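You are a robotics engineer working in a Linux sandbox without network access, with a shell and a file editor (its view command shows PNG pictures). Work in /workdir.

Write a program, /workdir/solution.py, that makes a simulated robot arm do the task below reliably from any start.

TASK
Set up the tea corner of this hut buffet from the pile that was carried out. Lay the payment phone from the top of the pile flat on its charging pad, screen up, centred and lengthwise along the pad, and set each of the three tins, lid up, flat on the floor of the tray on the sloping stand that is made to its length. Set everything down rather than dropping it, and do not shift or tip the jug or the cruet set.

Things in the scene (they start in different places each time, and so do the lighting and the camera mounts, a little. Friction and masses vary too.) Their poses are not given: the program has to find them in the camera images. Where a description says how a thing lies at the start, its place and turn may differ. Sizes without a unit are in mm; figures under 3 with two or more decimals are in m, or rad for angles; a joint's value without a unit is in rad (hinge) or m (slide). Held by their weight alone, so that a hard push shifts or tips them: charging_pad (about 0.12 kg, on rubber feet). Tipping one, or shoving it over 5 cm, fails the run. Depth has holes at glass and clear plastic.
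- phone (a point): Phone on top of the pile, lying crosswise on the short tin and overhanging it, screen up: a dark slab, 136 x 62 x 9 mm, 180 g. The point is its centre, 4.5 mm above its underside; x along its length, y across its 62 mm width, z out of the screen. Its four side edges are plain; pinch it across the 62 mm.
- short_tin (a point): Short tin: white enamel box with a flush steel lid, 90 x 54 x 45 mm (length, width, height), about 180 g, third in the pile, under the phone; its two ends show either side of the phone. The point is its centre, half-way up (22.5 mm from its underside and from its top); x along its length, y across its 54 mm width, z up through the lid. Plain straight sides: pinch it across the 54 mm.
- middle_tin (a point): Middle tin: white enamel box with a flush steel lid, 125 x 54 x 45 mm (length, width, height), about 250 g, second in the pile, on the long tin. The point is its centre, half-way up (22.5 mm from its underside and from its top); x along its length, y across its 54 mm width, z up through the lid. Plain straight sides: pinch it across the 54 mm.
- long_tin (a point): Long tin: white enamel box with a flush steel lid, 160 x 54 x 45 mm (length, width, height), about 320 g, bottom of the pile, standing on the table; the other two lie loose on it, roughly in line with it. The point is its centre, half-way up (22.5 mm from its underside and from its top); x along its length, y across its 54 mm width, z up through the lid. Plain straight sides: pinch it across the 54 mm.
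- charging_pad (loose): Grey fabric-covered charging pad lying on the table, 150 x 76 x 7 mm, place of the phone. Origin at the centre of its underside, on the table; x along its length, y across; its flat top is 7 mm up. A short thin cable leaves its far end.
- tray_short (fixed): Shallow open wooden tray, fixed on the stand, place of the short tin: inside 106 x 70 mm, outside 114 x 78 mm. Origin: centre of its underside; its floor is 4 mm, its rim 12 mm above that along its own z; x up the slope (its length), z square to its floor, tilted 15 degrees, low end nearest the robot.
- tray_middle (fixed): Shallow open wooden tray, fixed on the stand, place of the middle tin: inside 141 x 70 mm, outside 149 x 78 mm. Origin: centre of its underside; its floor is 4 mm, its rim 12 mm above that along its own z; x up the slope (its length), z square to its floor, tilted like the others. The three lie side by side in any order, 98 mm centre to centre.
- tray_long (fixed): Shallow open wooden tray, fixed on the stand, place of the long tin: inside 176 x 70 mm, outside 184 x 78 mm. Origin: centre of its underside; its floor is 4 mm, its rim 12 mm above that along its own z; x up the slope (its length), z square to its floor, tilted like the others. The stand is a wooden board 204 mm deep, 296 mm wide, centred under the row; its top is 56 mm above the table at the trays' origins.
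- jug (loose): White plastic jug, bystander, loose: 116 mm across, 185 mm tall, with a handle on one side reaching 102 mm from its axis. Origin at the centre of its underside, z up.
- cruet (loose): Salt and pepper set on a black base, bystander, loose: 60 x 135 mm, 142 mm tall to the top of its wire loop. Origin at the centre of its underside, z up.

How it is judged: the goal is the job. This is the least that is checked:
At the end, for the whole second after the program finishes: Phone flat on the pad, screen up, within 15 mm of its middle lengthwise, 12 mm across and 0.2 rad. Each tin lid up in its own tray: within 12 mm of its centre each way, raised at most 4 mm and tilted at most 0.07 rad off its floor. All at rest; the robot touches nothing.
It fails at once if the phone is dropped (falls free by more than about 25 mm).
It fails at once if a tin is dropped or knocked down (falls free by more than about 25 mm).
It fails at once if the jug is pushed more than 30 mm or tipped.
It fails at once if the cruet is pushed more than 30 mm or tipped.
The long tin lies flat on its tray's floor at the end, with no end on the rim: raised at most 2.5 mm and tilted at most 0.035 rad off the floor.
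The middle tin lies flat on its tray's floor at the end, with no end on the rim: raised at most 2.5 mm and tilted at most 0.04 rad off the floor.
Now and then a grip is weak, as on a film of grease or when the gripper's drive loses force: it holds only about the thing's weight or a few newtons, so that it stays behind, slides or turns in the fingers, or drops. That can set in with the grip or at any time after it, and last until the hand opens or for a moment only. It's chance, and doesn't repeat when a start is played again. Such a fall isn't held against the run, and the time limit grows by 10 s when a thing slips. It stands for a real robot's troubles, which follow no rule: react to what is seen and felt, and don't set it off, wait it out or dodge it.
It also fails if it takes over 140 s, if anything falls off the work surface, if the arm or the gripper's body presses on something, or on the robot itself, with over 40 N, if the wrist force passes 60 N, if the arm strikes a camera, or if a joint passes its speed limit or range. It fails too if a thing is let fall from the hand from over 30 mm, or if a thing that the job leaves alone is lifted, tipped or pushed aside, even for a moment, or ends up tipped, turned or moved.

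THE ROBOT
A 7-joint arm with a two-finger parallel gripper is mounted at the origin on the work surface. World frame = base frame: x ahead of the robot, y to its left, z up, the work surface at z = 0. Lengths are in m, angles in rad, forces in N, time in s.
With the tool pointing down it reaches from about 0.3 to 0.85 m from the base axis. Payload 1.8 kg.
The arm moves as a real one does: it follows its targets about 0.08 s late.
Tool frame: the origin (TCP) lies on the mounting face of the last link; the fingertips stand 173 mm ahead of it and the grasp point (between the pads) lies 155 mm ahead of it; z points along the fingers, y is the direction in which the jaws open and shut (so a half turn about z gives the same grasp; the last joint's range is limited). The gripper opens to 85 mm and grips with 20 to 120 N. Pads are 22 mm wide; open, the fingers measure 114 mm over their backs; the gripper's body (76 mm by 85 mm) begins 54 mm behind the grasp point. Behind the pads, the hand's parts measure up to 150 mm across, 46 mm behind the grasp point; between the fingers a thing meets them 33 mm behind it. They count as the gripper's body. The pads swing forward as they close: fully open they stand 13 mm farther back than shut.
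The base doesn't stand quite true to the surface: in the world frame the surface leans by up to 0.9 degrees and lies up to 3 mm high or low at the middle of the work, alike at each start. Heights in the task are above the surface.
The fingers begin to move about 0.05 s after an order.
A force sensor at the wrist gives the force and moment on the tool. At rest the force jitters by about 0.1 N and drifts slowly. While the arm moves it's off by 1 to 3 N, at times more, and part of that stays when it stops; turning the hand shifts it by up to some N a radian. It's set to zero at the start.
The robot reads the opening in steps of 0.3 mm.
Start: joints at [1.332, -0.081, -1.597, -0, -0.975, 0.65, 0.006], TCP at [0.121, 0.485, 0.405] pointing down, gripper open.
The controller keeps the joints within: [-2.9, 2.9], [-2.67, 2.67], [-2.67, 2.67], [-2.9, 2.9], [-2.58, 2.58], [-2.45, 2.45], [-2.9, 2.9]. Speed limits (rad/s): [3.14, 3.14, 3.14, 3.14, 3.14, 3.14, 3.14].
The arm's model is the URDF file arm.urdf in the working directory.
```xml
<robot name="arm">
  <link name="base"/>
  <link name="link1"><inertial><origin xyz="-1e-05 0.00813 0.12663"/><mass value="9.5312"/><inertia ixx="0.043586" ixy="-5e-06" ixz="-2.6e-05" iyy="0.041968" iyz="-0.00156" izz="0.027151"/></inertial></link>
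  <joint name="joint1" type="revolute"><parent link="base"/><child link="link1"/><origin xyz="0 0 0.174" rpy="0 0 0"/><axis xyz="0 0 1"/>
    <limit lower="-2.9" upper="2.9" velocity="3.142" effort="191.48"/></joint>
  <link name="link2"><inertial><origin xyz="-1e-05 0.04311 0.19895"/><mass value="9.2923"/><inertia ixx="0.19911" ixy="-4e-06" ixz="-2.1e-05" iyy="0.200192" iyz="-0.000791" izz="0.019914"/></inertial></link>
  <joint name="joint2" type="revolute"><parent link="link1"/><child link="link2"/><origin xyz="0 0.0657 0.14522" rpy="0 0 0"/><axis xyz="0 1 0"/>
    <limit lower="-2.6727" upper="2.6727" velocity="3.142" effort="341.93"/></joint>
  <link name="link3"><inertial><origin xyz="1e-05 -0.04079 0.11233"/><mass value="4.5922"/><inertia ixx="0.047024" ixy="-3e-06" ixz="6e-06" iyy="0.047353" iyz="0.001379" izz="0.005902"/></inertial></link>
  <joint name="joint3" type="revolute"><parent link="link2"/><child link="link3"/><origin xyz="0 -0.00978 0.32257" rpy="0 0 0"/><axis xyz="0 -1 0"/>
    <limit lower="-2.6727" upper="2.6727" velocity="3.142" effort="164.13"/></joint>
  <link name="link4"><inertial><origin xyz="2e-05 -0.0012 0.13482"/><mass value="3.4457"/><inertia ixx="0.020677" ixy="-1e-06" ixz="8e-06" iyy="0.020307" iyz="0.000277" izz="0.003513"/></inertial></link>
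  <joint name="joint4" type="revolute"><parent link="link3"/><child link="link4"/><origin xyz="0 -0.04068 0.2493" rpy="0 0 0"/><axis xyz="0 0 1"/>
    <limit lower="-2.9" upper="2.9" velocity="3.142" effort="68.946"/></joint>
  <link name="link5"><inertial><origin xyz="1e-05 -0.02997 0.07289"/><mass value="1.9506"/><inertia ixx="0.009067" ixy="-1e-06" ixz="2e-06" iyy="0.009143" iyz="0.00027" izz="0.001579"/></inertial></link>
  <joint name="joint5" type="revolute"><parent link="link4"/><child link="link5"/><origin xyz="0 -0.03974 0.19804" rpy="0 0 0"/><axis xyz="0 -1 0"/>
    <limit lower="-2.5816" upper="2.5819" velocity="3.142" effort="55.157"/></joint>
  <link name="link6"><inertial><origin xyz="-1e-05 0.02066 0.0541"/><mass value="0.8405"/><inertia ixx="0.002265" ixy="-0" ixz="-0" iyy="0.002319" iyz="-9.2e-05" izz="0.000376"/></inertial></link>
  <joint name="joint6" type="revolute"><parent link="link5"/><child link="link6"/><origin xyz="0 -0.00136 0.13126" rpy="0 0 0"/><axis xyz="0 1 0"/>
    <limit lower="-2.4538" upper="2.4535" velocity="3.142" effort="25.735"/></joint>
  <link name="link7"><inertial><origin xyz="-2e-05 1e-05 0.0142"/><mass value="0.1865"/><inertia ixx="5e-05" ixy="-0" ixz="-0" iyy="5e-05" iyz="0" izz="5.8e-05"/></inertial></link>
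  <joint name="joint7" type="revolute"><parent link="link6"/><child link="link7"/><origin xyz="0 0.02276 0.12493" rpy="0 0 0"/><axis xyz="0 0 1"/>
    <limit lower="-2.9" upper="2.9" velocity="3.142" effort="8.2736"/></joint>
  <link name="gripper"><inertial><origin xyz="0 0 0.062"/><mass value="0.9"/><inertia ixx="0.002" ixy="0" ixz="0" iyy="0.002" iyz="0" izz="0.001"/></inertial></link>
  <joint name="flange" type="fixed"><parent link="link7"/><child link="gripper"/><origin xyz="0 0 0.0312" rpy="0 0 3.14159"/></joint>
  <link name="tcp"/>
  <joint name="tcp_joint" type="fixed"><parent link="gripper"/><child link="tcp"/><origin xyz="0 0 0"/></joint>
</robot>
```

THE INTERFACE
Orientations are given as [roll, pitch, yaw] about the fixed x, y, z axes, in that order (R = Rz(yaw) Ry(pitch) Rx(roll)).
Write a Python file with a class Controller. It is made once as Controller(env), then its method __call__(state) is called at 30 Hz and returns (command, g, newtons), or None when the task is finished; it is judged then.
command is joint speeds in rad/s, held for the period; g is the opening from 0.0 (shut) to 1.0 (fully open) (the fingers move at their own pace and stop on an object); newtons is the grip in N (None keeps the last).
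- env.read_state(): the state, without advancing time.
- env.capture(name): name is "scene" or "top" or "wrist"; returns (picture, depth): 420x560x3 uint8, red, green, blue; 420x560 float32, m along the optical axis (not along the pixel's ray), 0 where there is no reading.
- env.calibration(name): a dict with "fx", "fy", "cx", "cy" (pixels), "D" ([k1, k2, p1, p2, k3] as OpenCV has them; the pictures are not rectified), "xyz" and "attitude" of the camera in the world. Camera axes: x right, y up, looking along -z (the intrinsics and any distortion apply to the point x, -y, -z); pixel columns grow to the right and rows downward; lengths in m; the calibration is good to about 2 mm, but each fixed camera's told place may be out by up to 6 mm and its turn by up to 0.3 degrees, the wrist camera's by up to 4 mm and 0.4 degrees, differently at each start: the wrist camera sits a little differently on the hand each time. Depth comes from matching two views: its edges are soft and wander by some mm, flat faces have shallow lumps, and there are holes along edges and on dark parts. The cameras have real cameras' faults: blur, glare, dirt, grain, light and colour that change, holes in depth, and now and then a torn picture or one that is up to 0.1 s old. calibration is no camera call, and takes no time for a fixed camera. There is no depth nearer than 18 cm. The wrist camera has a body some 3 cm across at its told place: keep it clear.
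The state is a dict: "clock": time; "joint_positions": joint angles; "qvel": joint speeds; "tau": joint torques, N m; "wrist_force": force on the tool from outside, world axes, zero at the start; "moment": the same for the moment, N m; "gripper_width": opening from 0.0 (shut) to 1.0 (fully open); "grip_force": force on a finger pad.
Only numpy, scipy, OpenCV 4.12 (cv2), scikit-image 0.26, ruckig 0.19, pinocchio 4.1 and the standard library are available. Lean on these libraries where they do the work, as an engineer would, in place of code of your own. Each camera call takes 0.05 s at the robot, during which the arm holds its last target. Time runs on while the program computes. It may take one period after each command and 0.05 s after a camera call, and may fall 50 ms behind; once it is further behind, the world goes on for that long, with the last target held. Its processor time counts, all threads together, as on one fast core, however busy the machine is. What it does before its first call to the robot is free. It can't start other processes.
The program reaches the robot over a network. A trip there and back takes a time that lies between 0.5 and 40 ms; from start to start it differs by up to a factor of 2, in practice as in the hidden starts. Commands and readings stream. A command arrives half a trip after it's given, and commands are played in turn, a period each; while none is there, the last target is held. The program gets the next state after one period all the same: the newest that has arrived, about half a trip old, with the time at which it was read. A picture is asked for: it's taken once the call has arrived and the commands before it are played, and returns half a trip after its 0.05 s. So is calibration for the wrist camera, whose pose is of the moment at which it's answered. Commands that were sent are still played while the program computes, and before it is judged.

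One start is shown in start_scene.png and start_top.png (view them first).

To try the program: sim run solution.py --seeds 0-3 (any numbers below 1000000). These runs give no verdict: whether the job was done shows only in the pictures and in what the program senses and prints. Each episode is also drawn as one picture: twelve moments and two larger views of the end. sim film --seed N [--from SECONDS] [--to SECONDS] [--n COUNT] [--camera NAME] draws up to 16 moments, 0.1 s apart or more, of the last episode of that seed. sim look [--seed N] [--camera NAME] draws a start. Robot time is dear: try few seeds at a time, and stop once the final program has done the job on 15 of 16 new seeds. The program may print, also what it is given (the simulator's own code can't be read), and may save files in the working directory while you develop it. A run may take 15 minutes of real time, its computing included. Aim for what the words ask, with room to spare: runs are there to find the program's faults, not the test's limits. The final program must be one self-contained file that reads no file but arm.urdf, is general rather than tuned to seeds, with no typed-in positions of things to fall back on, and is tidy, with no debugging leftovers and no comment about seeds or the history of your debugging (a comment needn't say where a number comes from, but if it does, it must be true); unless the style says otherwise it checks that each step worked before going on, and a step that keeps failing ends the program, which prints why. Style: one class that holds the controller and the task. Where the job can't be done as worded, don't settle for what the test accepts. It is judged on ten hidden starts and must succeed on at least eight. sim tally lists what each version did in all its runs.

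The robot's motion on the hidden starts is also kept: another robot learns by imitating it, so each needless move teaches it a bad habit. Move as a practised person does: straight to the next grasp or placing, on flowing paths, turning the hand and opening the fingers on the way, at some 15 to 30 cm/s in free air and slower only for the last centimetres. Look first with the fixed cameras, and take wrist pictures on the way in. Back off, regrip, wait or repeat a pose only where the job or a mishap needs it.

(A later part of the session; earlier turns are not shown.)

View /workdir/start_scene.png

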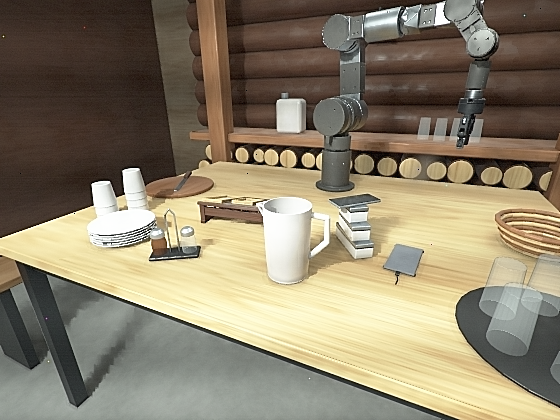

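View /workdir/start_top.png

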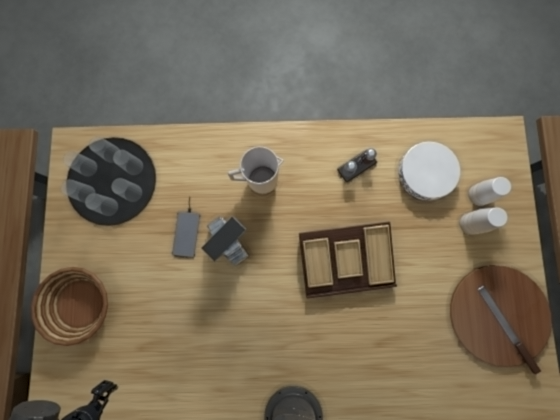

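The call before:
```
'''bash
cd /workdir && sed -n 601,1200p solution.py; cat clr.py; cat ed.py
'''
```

```text
    # ---------------------------------------------------------------- feeling

    def width(self):
        return self.state["gripper_width"] * FULL_OPENING

    def force(self):
        return np.array(self.state["wrist_force"])

    def push(self, rest_force):
        """The force against the fingers' direction, over the force at rest."""
        return (rest_force - self.force()) @ self.hand_rotation(self.target)[:, 2]

    def slipped(self):
        return self.held is not None and self.width() < self.held_width - 0.005

    def height_over(self, pose):
        """How far the hand really is from a pose, along the fingers."""
        return (pose[:3] - self.hand_frame()[:3, 3]) @ self.hand_rotation(pose)[:, 2]

    # ---------------------------------------------------------------- obstacles

    def hand_points(self, opening, fingers=True):
        """Points on the hand's lower outline, in the frame of the grasp point."""
        parts = [((0, 0, -0.046), (0.04, 0.15)), ((0, 0, -0.054), (0.076, 0.085)),
                 (self.mount[:3, 3] + (0, 0, 0.02), (0.036, 0.036)), ((0, 0, -GRASP_POINT), (0.1, 0.1))]
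        if fingers:
            parts.append(((0, 0, self.fingertips(opening)), (0.022, opening + 0.029)))
        return np.vstack([self.underside((*size, 0.0)) + centre for centre, size in parts])

    @staticmethod
    def underside(size):
        x, y = (np.linspace(-s / 2, s / 2, int(s / 0.025) + 2) for s in size[:2])
        return np.array(list(itertools.product(x, y, [-size[2]])))

    @staticmethod
    def fingertips(opening):
        """How far the fingertips stand ahead of the grasp point; the pads swing on links."""
        return np.sqrt(0.057 ** 2 - (opening / 2 - 0.006) ** 2) - 0.0387

    def height_map(self, skip, margin):
        """Heights of everything on the table but one thing, widened by a margin."""
        heights = self.fixed_heights.copy()
        for thing in self.things:
            if thing is not skip:
                corners = self.apply(thing.pose, self.corners(thing.size))
                outline = cv2.convexHull(self.cells(corners)[:, ::-1].astype(np.int32))
                covered = np.nonzero(cv2.fillConvexPoly(np.zeros(MAP_SHAPE, np.uint8), outline, 1))
                away = np.transpose(covered) * CELL + MAP_ORIGIN - thing.pose[:2, 3]
                face = thing.pose[2, 3] - away @ thing.pose[:2, 2] / max(thing.pose[2, 2], 0.5)
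                heights[covered] = np.maximum(heights[covered], np.minimum(face, corners[:, 2].max()))
        span = 2 * round(margin / CELL) + 1
        return cv2.dilate(heights, cv2.getStructuringElement(cv2.MORPH_ELLIPSE, (span, span)))

    @staticmethod
    def cells(points):
        return np.clip(np.rint((points[..., :2] - MAP_ORIGIN) / CELL).astype(int), 0, np.array(MAP_SHAPE) - 1)

    def overlap(self, poses, points, heights):
        """For each hand pose, how far its points dip into the height map."""
        world = points @ self.hand_rotation(poses).transpose(0, 2, 1) + poses[:, None, :3]
        cells = self.cells(world)
        return (heights[cells[..., 0], cells[..., 1]] - world[..., 2]).max(axis=1)

    # ---------------------------------------------------------------- the layout, from the top camera

    def survey(self):
        for _ in range(TRIES):
            view = self.capture("top")
            points = self.apply(view.pose, view.points[view.points[..., 2] > 0])
            inside = (np.abs(points[:, :2] - WORK_CENTRE) < WORK_HALF).all(axis=1)
            self.table = self.fit_plane(points[inside][::7], self.frame((*WORK_CENTRE, 0)), (0.03, 0.012, 0.006))
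            missing = [name for name, find in (("pile", self.find_pile), ("charging pad", self.find_pad),
                                               ("stand", self.find_stand)) if not find(view)]
            if not missing:
                self.map_obstacles(points, view.pose[:3, 3])
                self.first_view = view
                return
        raise RuntimeError(f"the top camera does not show the {' or the '.join(missing)}")

    def find_pile(self, view):
        phone, *tins = self.things
        plane = self.table @ self.frame((0, 0, sum(thing.size[2] for thing in self.things)))
        _, height = self.flatten(view, plane, WORK_HALF, 0.004)
        level = cv2.morphologyEx(np.where(np.abs(height) < 0.012, 1.0, -1.0), cv2.MORPH_CLOSE, np.ones((3, 3)))
        score, offset = self.match(level, self.template(phone.size, 0.004), np.arange(0, np.pi, 0.08), 0.004)
        pose = plane @ offset
        shift, _ = self.fit_edges(view, pose, self.box_edges(view, pose, phone.size), 1,
                                  {0: 0.008, 1: 0.008, 5: 0.12})
        phone.pose = pose @ shift
        below = phone.pose @ self.frame((0, 0, -phone.size[2]), (0, 0, np.pi / 2))
        for tin in tins:
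            tin.pose, below = below, below @ self.frame((0, 0, -tin.size[2]))
        return score > 0.35

    def find_pad(self, view):
        plane = self.table @ self.frame((0, 0, PAD_SIZE[2]))
        colour, height = self.flatten(view, plane, WORK_HALF, 0.004)
        warmth = np.log((colour[..., 0] + 8) / (colour[..., 2] + 8))
        tall = cv2.dilate((height > 0.025).astype(np.uint8), np.ones((3, 3))) > 0
        grey = np.where(tall, 0, np.clip((np.median(warmth) - warmth) / 0.05 - 2.2, -1, 1))
        outline = self.template(PAD_SIZE, 0.004, 0.02)
        score, offset = self.match(np.dstack([grey, tall]), np.dstack([outline, -2 * np.maximum(outline, 0)]),
                                   np.arange(0, np.pi, 0.08), 0.004)
        pose = plane @ offset @ self.frame((0, 0, -PAD_SIZE[2]))
        self.pad = Record(pose=pose, parts=[(0.0, PAD_SIZE)], floor=PAD_SIZE[2], contrast=1, confirmed=False)
        self.things[0].site, self.things[0].slot = self.pad, 0.0
        self.fit_site(view, self.pad, {0: 0.008, 1: 0.008, 5: 0.1})
        return score > 0.5

    def find_stand(self, view):
        _, height = self.flatten(view, self.table @ self.frame((0, 0, BOARD_HEIGHT)), WORK_HALF, 0.004)
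        height = self.smoothed(height, 3)
        slope_y, slope_x = np.gradient(height, 0.004)
        sloping = (np.abs(np.hypot(slope_x, slope_y) - np.tan(SLOPE)) < 0.15) & (np.abs(height) < 0.04)
        count, labels, stats, centres = cv2.connectedComponentsWithStats((sloping & (slope_x > 0)).astype(np.uint8))
        if count < 2:
            return False
        board = 1 + np.argmax(stats[1:, cv2.CC_STAT_AREA])
        centre = (centres[board] - np.array(height.shape[::-1]) // 2) * 0.004
        yaw = np.arctan2(slope_y[labels == board].mean(), slope_x[labels == board].mean())
        tins, slots = self.things[1:], (-TRAY_PITCH, 0.0, TRAY_PITCH)
        trays = sum(self.template(tin.shape + TRAY_EXTRA, 0.003, 0.008, y, 0.19) for tin in tins for y in slots)
        for turns in (np.arange(-0.2, 0.21, 0.025), np.arange(-0.05, 0.051, 0.0125)):
            pose = self.table @ self.frame((*centre, BOARD_HEIGHT), (0, -SLOPE, yaw))
            colour, _ = self.flatten(view, pose @ self.frame((0, 0, TRAY_RIM)), (0.15, 0.2), 0.003)
            light = np.log((colour[..., 1] + 8) / (np.median(colour[..., 1]) + 8))
            moved = np.linalg.inv(self.table) @ pose @ self.match(light, trays, turns, 0.003)[1]
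            centre, yaw = moved[:2, 3], np.arctan2(-moved[0, 1], moved[1, 1])
        fits = []
        for order in itertools.permutations(tins):
            stand = Record(pose=self.table @ self.frame((*centre, BOARD_HEIGHT), (0, -SLOPE, yaw)),
                           parts=[(y, (*tin.shape[:2] + TRAY_EXTRA, TRAY_RIM)) for y, tin in zip(slots, order)],
                           floor=TRAY_FLOOR, contrast=-1, confirmed=False)
            fits.append((self.fit_site(view, stand, {0: 0.012, 1: 0.006, 5: 0.03}), stand, order))
        support, self.stand, order = max(fits, key=lambda fit: fit[0])
        for y, tin in zip(slots, order):
            tin.site, tin.slot = self.stand, y
        return support > 0.5

    def map_obstacles(self, points, eye):
        """The height map of all that stays: bystanders get room for parts too thin for the depth."""
        top = self.things[0].pose[:3, 3]
        at_top = eye + (points - eye) * ((top[2] - eye[2]) / (points[:, 2:] - eye[2]))
        pile = np.minimum(*(np.linalg.norm((p - top)[:, :2], axis=1) for p in (points, at_top))) < 0.1
        robot = (points[:, 0] < 0.25) | (points[:, 2] > 0.24)
        points = points[~robot & ~(pile & (points[:, 2] < 0.16))]
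        on_stand = (np.abs(self.apply(np.linalg.inv(self.stand.pose), points)[:, :2])
                    < np.array(BOARD_SIZE) / 2 + 0.01).all(axis=1)
        tops = points[:, 2] + np.where(~on_stand & (points[:, 2] > 0.07), 0.02, 0.0)
        self.fixed_heights = np.zeros(MAP_SHAPE, np.float32)
        np.maximum.at(self.fixed_heights, tuple(self.cells(points).T), tops)

    def register(self, error):
        """Move the top camera's layout by its error, as the wrist camera shows it."""
        self.top_error = self.frame(error)
        self.table = self.top_error @ self.table
        for part in (*self.things, self.pad, self.stand):
            part.pose = self.top_error @ part.pose
        cells = np.rint(error[:2] / CELL).astype(int)
        self.fixed_heights = np.roll(self.fixed_heights, cells, axis=(0, 1)) + np.float32(error[2])
        self.registered = True

    # ---------------------------------------------------------------- close looks, from the wrist camera

    def calibrate_wrist(self):
        """Find where the camera really sits on the hand from the open fingertips in its picture."""
        told = self.camera_frame(self.env.calibration("wrist"))
        self.state = self.env.read_state()
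        self.mount = np.linalg.inv(self.hand_frame()) @ told
        y, z = self.width() / 2 + 0.0005, self.fingertips(self.width())
        edges = []
        for side in (-1, 1):    # a pad's outline between its rounded corners: tip, back, front
            edges += [((0.006, side * y, z), (-0.005, side * y, z), (0, -side, 0)),
                      ((-0.0105, side * y, z - 0.006), (-0.0105, side * y, z - 0.015), (0, -side, 0)),
                      ((0.009, side * (y + 0.001), z), (0.009, side * (y + 0.007), z), (0, 0, 1))]
        for _ in range(TRIES):
            view = self.capture("wrist")
            shift = np.eye(4)
            for reach in (0.005, 0.002):
                more, support = self.fit_edges(view, view.hand @ shift, edges, 1, {0: reach, 1: reach, 2: 0.005},
                                               spacing=0.0005)
                shift = shift @ more
            if support > 0.6:
                self.mount = np.linalg.inv(shift) @ self.mount
                return
        raise RuntimeError("the wrist camera does not show the fingertips")

    def locate(self, view, size, guess, reach=0.03, turn=0.45, shown=0.3):
        """The frame of an upper face of the given size near a guess, or None."""
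        points = self.apply(view.pose, view.points[::3, ::3].reshape(-1, 3))
        local = self.apply(np.linalg.inv(guess), points)
        near = (np.abs(local) < (size[0] / 2, size[1] / 2, 0.018)).all(axis=1)
        if near.sum() < 40:
            return None
        plane = self.fit_plane(points[near], guess, (0.004, 0.003, 0.002))
        if plane[:3, 2] @ self.table[:3, 2] > np.cos(0.03):
            plane = self.levelled(plane, self.table[:3, 2])
        pose = self.match_face(view, size, plane, 0.003, reach, np.arange(-turn, turn + 0.01, 0.075))
        pose = self.match_face(view, size, pose, 0.001, 0.005, np.arange(-0.045, 0.046, 0.015))
        level = self.face_map(view, pose, size[:2] / 2 + 0.008, 0.002)
        x, y = (np.abs(np.arange(n) - n // 2) * 0.002 - s / 2 for n, s in zip(level.shape[::-1], size))
        outside = np.maximum(x[None, :], y[:, None])
        face, around = level[outside < -0.002], level[outside > 0.003]
        fits = np.mean(face > 0) > shown and np.mean(face < 0) < 0.05 and np.mean(around > 0) < 0.1
        return pose if fits else None

    def face_map(self, view, plane, half, cell, tolerance=0.0045):
        """+1 where the depth lies in the plane, -1 where it lies below, 0 where hidden or unknown."""
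        _, height = self.flatten(view, plane, half, cell)
        return (np.abs(height) <= tolerance).astype(np.float32) - (height < -tolerance)

    def match_face(self, view, size, plane, cell, reach, turns):
        template = self.template(size, cell, 0.008)
        half = len(template) // 2 * cell + reach
        level = self.face_map(view, plane, (half, half), cell)
        return plane @ self.match(level, template, turns, cell, inner=True)[1]

    def predict_pile(self, view, thing, found):
        """Update the tins under a thing just located: in line with a tin, or by the ends the phone leaves bare."""
        rest = [tin for tin in self.things[self.things.index(thing) + 1:] if not tin.strayed]
        pose = found @ self.frame((0, 0, -thing.size[2]))
        if rest and thing is self.things[0]:
            pose = self.match_face(view, rest[0].size, pose @ self.frame(rpy=(0, 0, np.pi / 2)),
                                   0.002, 0.02, np.arange(-0.4, 0.41, 0.05))
        for tin in rest:
            tin.pose, pose = pose, pose @ self.frame((0, 0, -tin.size[2]))

    def search(self, view, thing):
        """Look through the whole view for any face of the thing, and note its pose and how it lies."""
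        length, width, height = thing.shape
        sizes = np.array([(length, width, height), (length, height, width), (width, height, length)])
        others = [other for other in self.things if other is not thing]
        found = []
        for guess, extent in self.flat_patches(view):
            for size in sizes[sizes[:, 1] > 0.02]:
                if not 0.5 * size[0] < extent[0] < size[0] + 0.02 or extent[1] > size[1] + 0.015:
                    continue
                pose = self.locate(view, size, guess, turn=0.15, shown=0.5)
                if pose is None or any(self.lies_on(pose, other) for other in others):
                    continue
                lowest = self.apply(np.linalg.inv(self.table) @ pose, self.corners(size))[:, 2].min()
                if lowest > -0.007:
                    level = self.face_map(view, pose, size[:2] / 2, 0.001, 0.003)
                    found.append((level.mean() + 0.1 * (lowest < 0.005), pose, size))
        if found:
            _, thing.pose, size = max(found, key=lambda candidate: candidate[0])
            thing.fell |= not (size == thing.size).all() or thing.lid @ UP < 0.5
            thing.size, thing.strayed = size, True
        return bool(found)

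    def lid_direction(self, view, tin):
        """Which way a tin's lid faces, from the dark band that it makes round the white box."""
        def shades(plane):
            colour, _ = self.flatten(view, plane, (0.018, 0.03), 0.0005)
            return np.linspace(-0.03, 0.03, len(colour)), colour.mean(axis=(1, 2)) + 8
< truncated lines 256-343 >
            return
        well_seen = score > 0.2
        site.pose = pose @ offset if well_seen or not site.confirmed else pose
        site.confirmed |= well_seen and site is self.stand
        self.fit_site(view, site, {0: 0.002, 1: 0.002, 5: 0.01}, self.hidden(view, self.things))

    def relief(self, site, cell, half):
        """A filter for the highest level of a site: the pad's top, or the trays' rims."""
        def drawn(grown):
            return sum(self.rectangle(np.add(size, 2 * grown), cell, y, half) for y, size in site.parts)

        top = drawn(0.0) if site is self.pad else drawn(0.0) - drawn(-TRAY_WALL)
        return top / top.sum()

    def fit_site(self, view, site, ranges, hidden=None):
        edges = []
        for y, size in site.parts:
            top = self.frame((0, y, size[2]))
            edges += [(a + top[:3, 3], b + top[:3, 3], out)
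                      for a, b, out in self.box_edges(view, site.pose @ top, size, upper_only=hidden is not None)]
        shift, support = self.fit_edges(view, site.pose, edges, site.contrast, ranges, hidden)
        if support > 0.5:
            site.pose = site.pose @ shift
        return support

    def hidden(self, view, things):
        """The pixels that the hand and the given things cover."""
        y, z = self.width() / 2, self.fingertips(self.width())
        boxes = [(view.hand @ self.frame((0, 0, -0.03)), (0.06, 0.16, 0.03))]
        for side in (-1, 1):
            boxes += [(view.hand @ self.frame((0, side * (y + 0.008), z)), (0.024, 0.018, 0.05)),
                      (view.hand @ self.frame((0, side * (y + 0.022), z - 0.03)), (0.04, 0.04, 0.03))]
        boxes += [(view.hand @ thing.in_hand if thing is self.held else thing.pose, thing.size) for thing in things]
        mask = np.zeros(view.points.shape[:2], np.uint8)
        for pose, size in boxes:
            corners = self.apply(pose, self.corners(size))
            if (self.apply(np.linalg.inv(view.pose), corners)[:, 2] > 0.02).all():
                cv2.fillConvexPoly(mask, cv2.convexHull(self.project(view, corners).astype(np.int32)), 1)
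        return cv2.dilate(mask, np.ones((9, 9), np.uint8))

    # ---------------------------------------------------------------- pictures

    def capture(self, name):
        """An undistorted view: colour, points in the camera's frame, and the camera's pose."""
        if name not in self.cameras:
            told = self.env.calibration(name)
            matrix = np.array([[told["fx"], 0, told["cx"]], [0, told["fy"], told["cy"]], [0, 0, 1]])
            rows, columns = np.mgrid[:420, :560]
            rays = np.dstack([columns, rows, np.ones_like(rows)]) @ np.linalg.inv(matrix).T
            maps = cv2.initUndistortRectifyMap(matrix, np.array(told["D"]), None, matrix, (560, 420), cv2.CV_32FC1)
            self.cameras[name] = Record(matrix=matrix, rays=rays.astype(np.float32), maps=maps,
                                        pose=self.camera_frame(told))
        camera = self.cameras[name]
        before = np.array(self.state["joint_positions"])
        picture, depth = self.env.capture(name)
        self.state = self.env.read_state()
        hand = self.hand_frame((before + self.state["joint_positions"]) / 2)
        return Record(matrix=camera.matrix, hand=hand,
                      pose=hand @ self.mount if name == "wrist" else camera.pose,
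                      colour=cv2.remap(picture, *camera.maps, cv2.INTER_LINEAR).astype(np.float32),
                      points=camera.rays * cv2.remap(depth, *camera.maps, cv2.INTER_NEAREST)[..., None])

    def camera_frame(self, told):
        return self.frame(told["xyz"], told["attitude"]) @ self.frame(rpy=(np.pi, 0, 0))

    def project(self, view, points):
        pixels = self.apply(np.linalg.inv(view.pose), points) @ view.matrix.T
        return pixels[..., :2] / pixels[..., 2:]

    @staticmethod
    def flatten(view, plane, half, cell):
        """The view drawn onto a plane's grid: its colour, and the height seen over each cell."""
        columns, rows = (2 * round(h / cell) + 1 for h in half)
        relative = (np.linalg.inv(view.pose) @ plane).astype(np.float32)
        grid = np.array([[cell, 0, -cell * (columns // 2)], [0, cell, -cell * (rows // 2)], [0, 0, 1]])
        warp = view.matrix @ relative[:3, [0, 1, 3]] @ grid
        colour = cv2.warpPerspective(view.colour, warp, (columns, rows), borderMode=cv2.BORDER_REPLICATE,
                                     flags=cv2.INTER_LINEAR | cv2.WARP_INVERSE_MAP)
        points = cv2.warpPerspective(view.points, warp, (columns, rows),
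                                     flags=cv2.INTER_NEAREST | cv2.WARP_INVERSE_MAP)
        return colour, np.where(points[..., 2] > 0, (points - relative[:3, 3]) @ relative[:3, 2], np.nan)

    @staticmethod
    def smoothed(values, sigma):
        """Gaussian smoothing that bridges holes (NaN)."""
        known = cv2.GaussianBlur(np.isfinite(values).astype(np.float32), (0, 0), sigma)
        return cv2.GaussianBlur(np.nan_to_num(values), (0, 0), sigma) / (known + 1e-6)

    @staticmethod
    def rectangle(size, cell, shift, half):
        """A rectangle, shifted along y, drawn with soft edges on a square grid."""
        axis = np.arange(-round(half / cell), round(half / cell) + 1) * cell
        x, y = (np.clip((s / 2 - np.abs(axis - c)) / cell + 0.5, 0, 1) for s, c in zip(size, (0, shift)))
        return np.outer(y, x).astype(np.float32)

    def template(self, size, cell, border=0.012, shift=0.0, half=None):
        """A filter for half the difference between a rectangle's mean and that of its border."""
        half = half or np.hypot(*size[:2]) / 2 + 1.5 * border
        inside = self.rectangle(size, cell, shift, half)
        around = self.rectangle(np.add(size, 2 * border), cell, shift, half) - inside
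        return (inside / inside.sum() - around / around.sum()) / 2

    def match(self, feature, template, turns, cell, inner=False):
        """The best score of a turned template on a grid, and its frame from the grid's centre."""
        middle = len(template) // 2
        feature = feature.astype(np.float32)
        if not inner:
            feature = cv2.copyMakeBorder(feature, *[middle] * 4, cv2.BORDER_CONSTANT)
        best = -np.inf, None
        for turn in turns:
            warp = cv2.getRotationMatrix2D((middle, middle), -np.degrees(turn), 1)
            scores = cv2.matchTemplate(feature, cv2.warpAffine(template, warp, template.shape[:2]), cv2.TM_CCORR)
            _, score, _, at = cv2.minMaxLoc(scores)
            if score > best[0]:
                best = score, self.frame((*(at - np.array(scores.shape[::-1]) // 2) * cell, 0), (0, 0, turn))
        return best

    def box_edges(self, view, pose, size, upper_only=False):
        """A box's outline as the camera sees it: (start, end, outward) in the box's frame."""
        eye = self.apply(np.linalg.inv(pose), view.pose[:3, 3])
        edges = []
        for axis, side in itertools.product((0, 1), (-1, 1)):
            out, along = side * np.eye(3)[axis], np.eye(3)[1 - axis] * (size[1 - axis] / 2 - 0.004)
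            side_shown = (eye @ out - size[axis] / 2) * size[2] / eye[2]
            if upper_only and side_shown > 0.0015:
                continue
            middle = out * size[axis] / 2 - (0, 0, size[2] if side_shown > 0.0015 else 0)
            edges.append((middle - along, middle + along, out))
        return edges

    def fit_edges(self, view, pose, edges, contrast, ranges, hidden=None, spacing=0.003):
        """Move a frame so that its edges lie on the picture's.

        contrast is +1 if the outside is lighter, -1 if darker, 0 for any change of colour.
        ranges maps a twist's component (x, y, z, roll, pitch, yaw) to how far to search.
        Returns the move, in the frame itself, and the share of the edges that it explains.
        """
        points, along, outward = [], [], []
        for a, b, out in edges:
            count = int(np.linalg.norm(np.subtract(b, a)) / spacing) + 1
            points += list(np.linspace(a, b, count))
            along += [np.subtract(b, a)] * count
            outward += [out] * count
        points, along, outward = np.array(points), np.array(along), np.array(outward)
        pixels = self.project(view, self.apply(pose, points))

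        def flow(direction):
            return (self.project(view, self.apply(pose, points + 1e-4 * direction)) - pixels) / 1e-4

        tangent = flow(along)
        tangent /= np.linalg.norm(tangent, axis=1, keepdims=True)
        normal = tangent[:, ::-1] * (1, -1)
        normal *= np.sign((normal * flow(outward)).sum(axis=1, keepdims=True))
        spans = np.array(list(ranges.values()))
        moves = [np.eye(3)[i] if i < 3 else np.cross(np.eye(3)[i - 3], points) for i in ranges]
        gain = np.array([(normal * flow(move)).sum(axis=1) for move in moves]).T * spans
        seen = ((pixels > 4) & (pixels < (555, 415))).all(axis=1)
        if hidden is not None:
            seen[seen] = hidden[tuple(pixels[seen, ::-1].astype(int).T)] == 0
        if seen.sum() < 12:
            return np.eye(4), 0.0
        pixels, tangent, normal, gain = pixels[seen], tangent[seen], normal[seen], gain[seen]

        reach = int(np.abs(gain).sum(axis=1).max()) + 5
        across = pixels[:, None] + np.arange(-reach, reach + 1)[:, None] * normal[:, None]
        profile = np.mean([cv2.remap(view.colour, (across + k * tangent[:, None]).astype(np.float32), None,
                                     cv2.INTER_LINEAR, borderMode=cv2.BORDER_REPLICATE) for k in (-1.5, 0, 1.5)], axis=0)
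        change = np.gradient(profile, axis=1)
        response = contrast * change[..., :2].mean(axis=2) if contrast else np.linalg.norm(change, axis=2) / 1.7
        level = cv2.blur(profile[..., :2].mean(axis=2), (11, 1)) + 12
        votes = cv2.GaussianBlur(np.tanh(response / level / 0.12), (7, 1), 1.2)

        axes = [np.linspace(-1, 1, 2 * int(np.abs(g).max() / 2.5 + 1) + 1) for g in gain.T]
        trials = np.stack(np.meshgrid(*axes), axis=-1).reshape(-1, len(axes)).astype(np.float32)
        rows = np.arange(len(gain))
        lookup = (trials @ gain.T.astype(np.float32) + np.float32(reach + 0.5)).astype(np.int32) + rows * votes.shape[1]
        best = trials[np.argmax(votes.ravel()[lookup].mean(axis=1) - 0.01 * (trials ** 2).sum(axis=1))]

        window = np.clip(np.rint(gain @ best).astype(int)[:, None] + reach + np.arange(-3, 4), 1, 2 * reach - 1)
        peak = window[rows, np.argmax(response[rows[:, None], window], axis=1)]
        left, top, right = (response[rows, peak + k] for k in (-1, 0, 1))
        found = peak - reach + np.clip((right - left) / np.maximum(4 * top - 2 * left - 2 * right, 1e-6), -0.5, 0.5)
        top = top / level[rows, peak]
        strength = np.clip(top / 0.05, 0, 1)
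        for scale in (2.0, 1.0, 0.7):
            weight = strength / (1 + ((found - gain @ best) / scale) ** 2)
            best = np.linalg.solve(gain.T @ (weight[:, None] * gain) + 3 * np.eye(len(best)), gain.T @ (weight * found))
        twist = np.zeros(6)
        twist[list(ranges)] = best * spans
        explained = (top > 0.025) & (np.abs(found - gain @ best) < 1.5)
        return self.frame(twist[:3], twist[3:]), float(explained.mean())

    # ---------------------------------------------------------------- geometry

    @staticmethod
    def frame(xyz=(0, 0, 0), rpy=(0, 0, 0)):
        return pin.SE3(pin.rpy.rpyToMatrix(*map(float, rpy)), np.array(xyz, float)).homogeneous

    @staticmethod
    def apply(frame, points):
        return points @ frame[:3, :3].T + frame[:3, 3]

    def half_turns(self, frame):
        return frame, frame @ self.frame(rpy=(0, 0, np.pi))

    @staticmethod
    def corners(size):
        return np.array(list(itertools.product((-0.5, 0.5), (-0.5, 0.5), (-1, 0)))) * size

    def fit_plane(self, points, guess, tolerances):
        """The guess, raised and tilted onto the plane that most of the points lie in."""
        local = self.apply(np.linalg.inv(guess), points)
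        terms = np.c_[local[:, :2], np.ones(len(local))]
        plane = np.array([0, 0, np.median(local[:, 2])])
        for tolerance in tolerances:
            close = np.abs(local[:, 2] - terms @ plane) < tolerance
            if close.sum() > 10:
                plane = np.linalg.lstsq(terms[close], local[close, 2], rcond=None)[0]
        return guess @ self.frame((0, 0, plane[2]), (np.arctan(plane[1]), -np.arctan(plane[0]), 0))

    @staticmethod
    def levelled(frame, normal):
        """The frame, tilted about its origin so that its z is the given normal."""
        result = frame.copy()
        result[:3, :3] = pin.Quaternion.FromTwoVectors(frame[:3, 2].copy(), normal.copy()).matrix() @ frame[:3, :3]
        return result

    def hand_frame(self, q=None):
        """The tool frame moved to the grasp point; by default as it is measured now."""
        pin.framesForwardKinematics(self.model, self.data, np.array(self.state["joint_positions"] if q is None else q))
        return self.data.oMf[self.tcp].homogeneous @ self.frame((0, 0, GRASP_POINT))

    @staticmethod
    def hand_rotation(pose):
        tilt = Rotation.from_rotvec(pose[..., 3:] * (1, 1, 0))
        yaw = Rotation.from_rotvec(pose[..., 3:] * (0, 0, 1))
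        return (tilt * yaw).as_matrix() * (1, -1, -1)

    def hand_pose(self, frame, near_yaw=0.0, period=np.pi):
        """The hand pose that points against a frame's z, with the equivalent yaw nearest a given one."""
        upright = self.levelled(frame, UP)
        tilt = pin.log3(frame[:3, :3] @ upright[:3, :3].T)
        yaw = np.arctan2(upright[1, 0], upright[0, 0])
        return np.r_[frame[:3, 3], tilt[:2], yaw + period * np.round((near_yaw - yaw) / period)]

    def backed_off(self, pose, distance):
        return pose - np.r_[distance * self.hand_rotation(pose)[:, 2], 0, 0, 0]
from show import *
import glob
from scipy.spatial import cKDTree
for f in (['data/r%s.pkl'%a for a in sys.argv[1:]] or sorted(glob.glob('data/r*.pkl'))):
    d=pickle.load(open(f,'rb'));c,v=restore(d,1);c2,_=restore(d,2);c3,_=restore(d,3)
    P=c.apply(v.pose,v.points[v.points[...,2]>0])
    P=P[(P[:,2]>.05)&(P[:,2]<.22)&(P[:,0]>.6)&(np.linalg.norm(P[:,:2]-c2.things[0].pose[:2,3],axis=1)>.095)]
    P=P[~(abs(c.apply(np.linalg.inv(c2.stand.pose),P))<(.115,.16,.1)).all(1)];P=P[P[:,0]>.7];P+=(c3.table-c2.table)[:3,3]
    T=cKDTree(P);pts=c2.hand_points(.085);best=(1,)
    for l in d['log'][::3]:
        D,I=T.query(c.apply(c.hand_frame(l[0]['joint_positions']),pts));k=D.argmin()
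        if D[k]<best[0]:best=(round(D[k],3),round(l[0]['clock'],1),pts[k].round(3),P[I[k]].round(2))
    if best[0]<.06:print(f[6:11],*best)
s=open('solution.py').read()
def between(a,b,new):
    global s
    i=s.index(a);j=s.index(b,i);s=s[:i]+new+s[j:]
def rep(a,b):
    global s
    assert s.count(a)==1,(a,s.count(a));s=s.replace(a,b)
def save(): open('solution.py','w').write(s)
```

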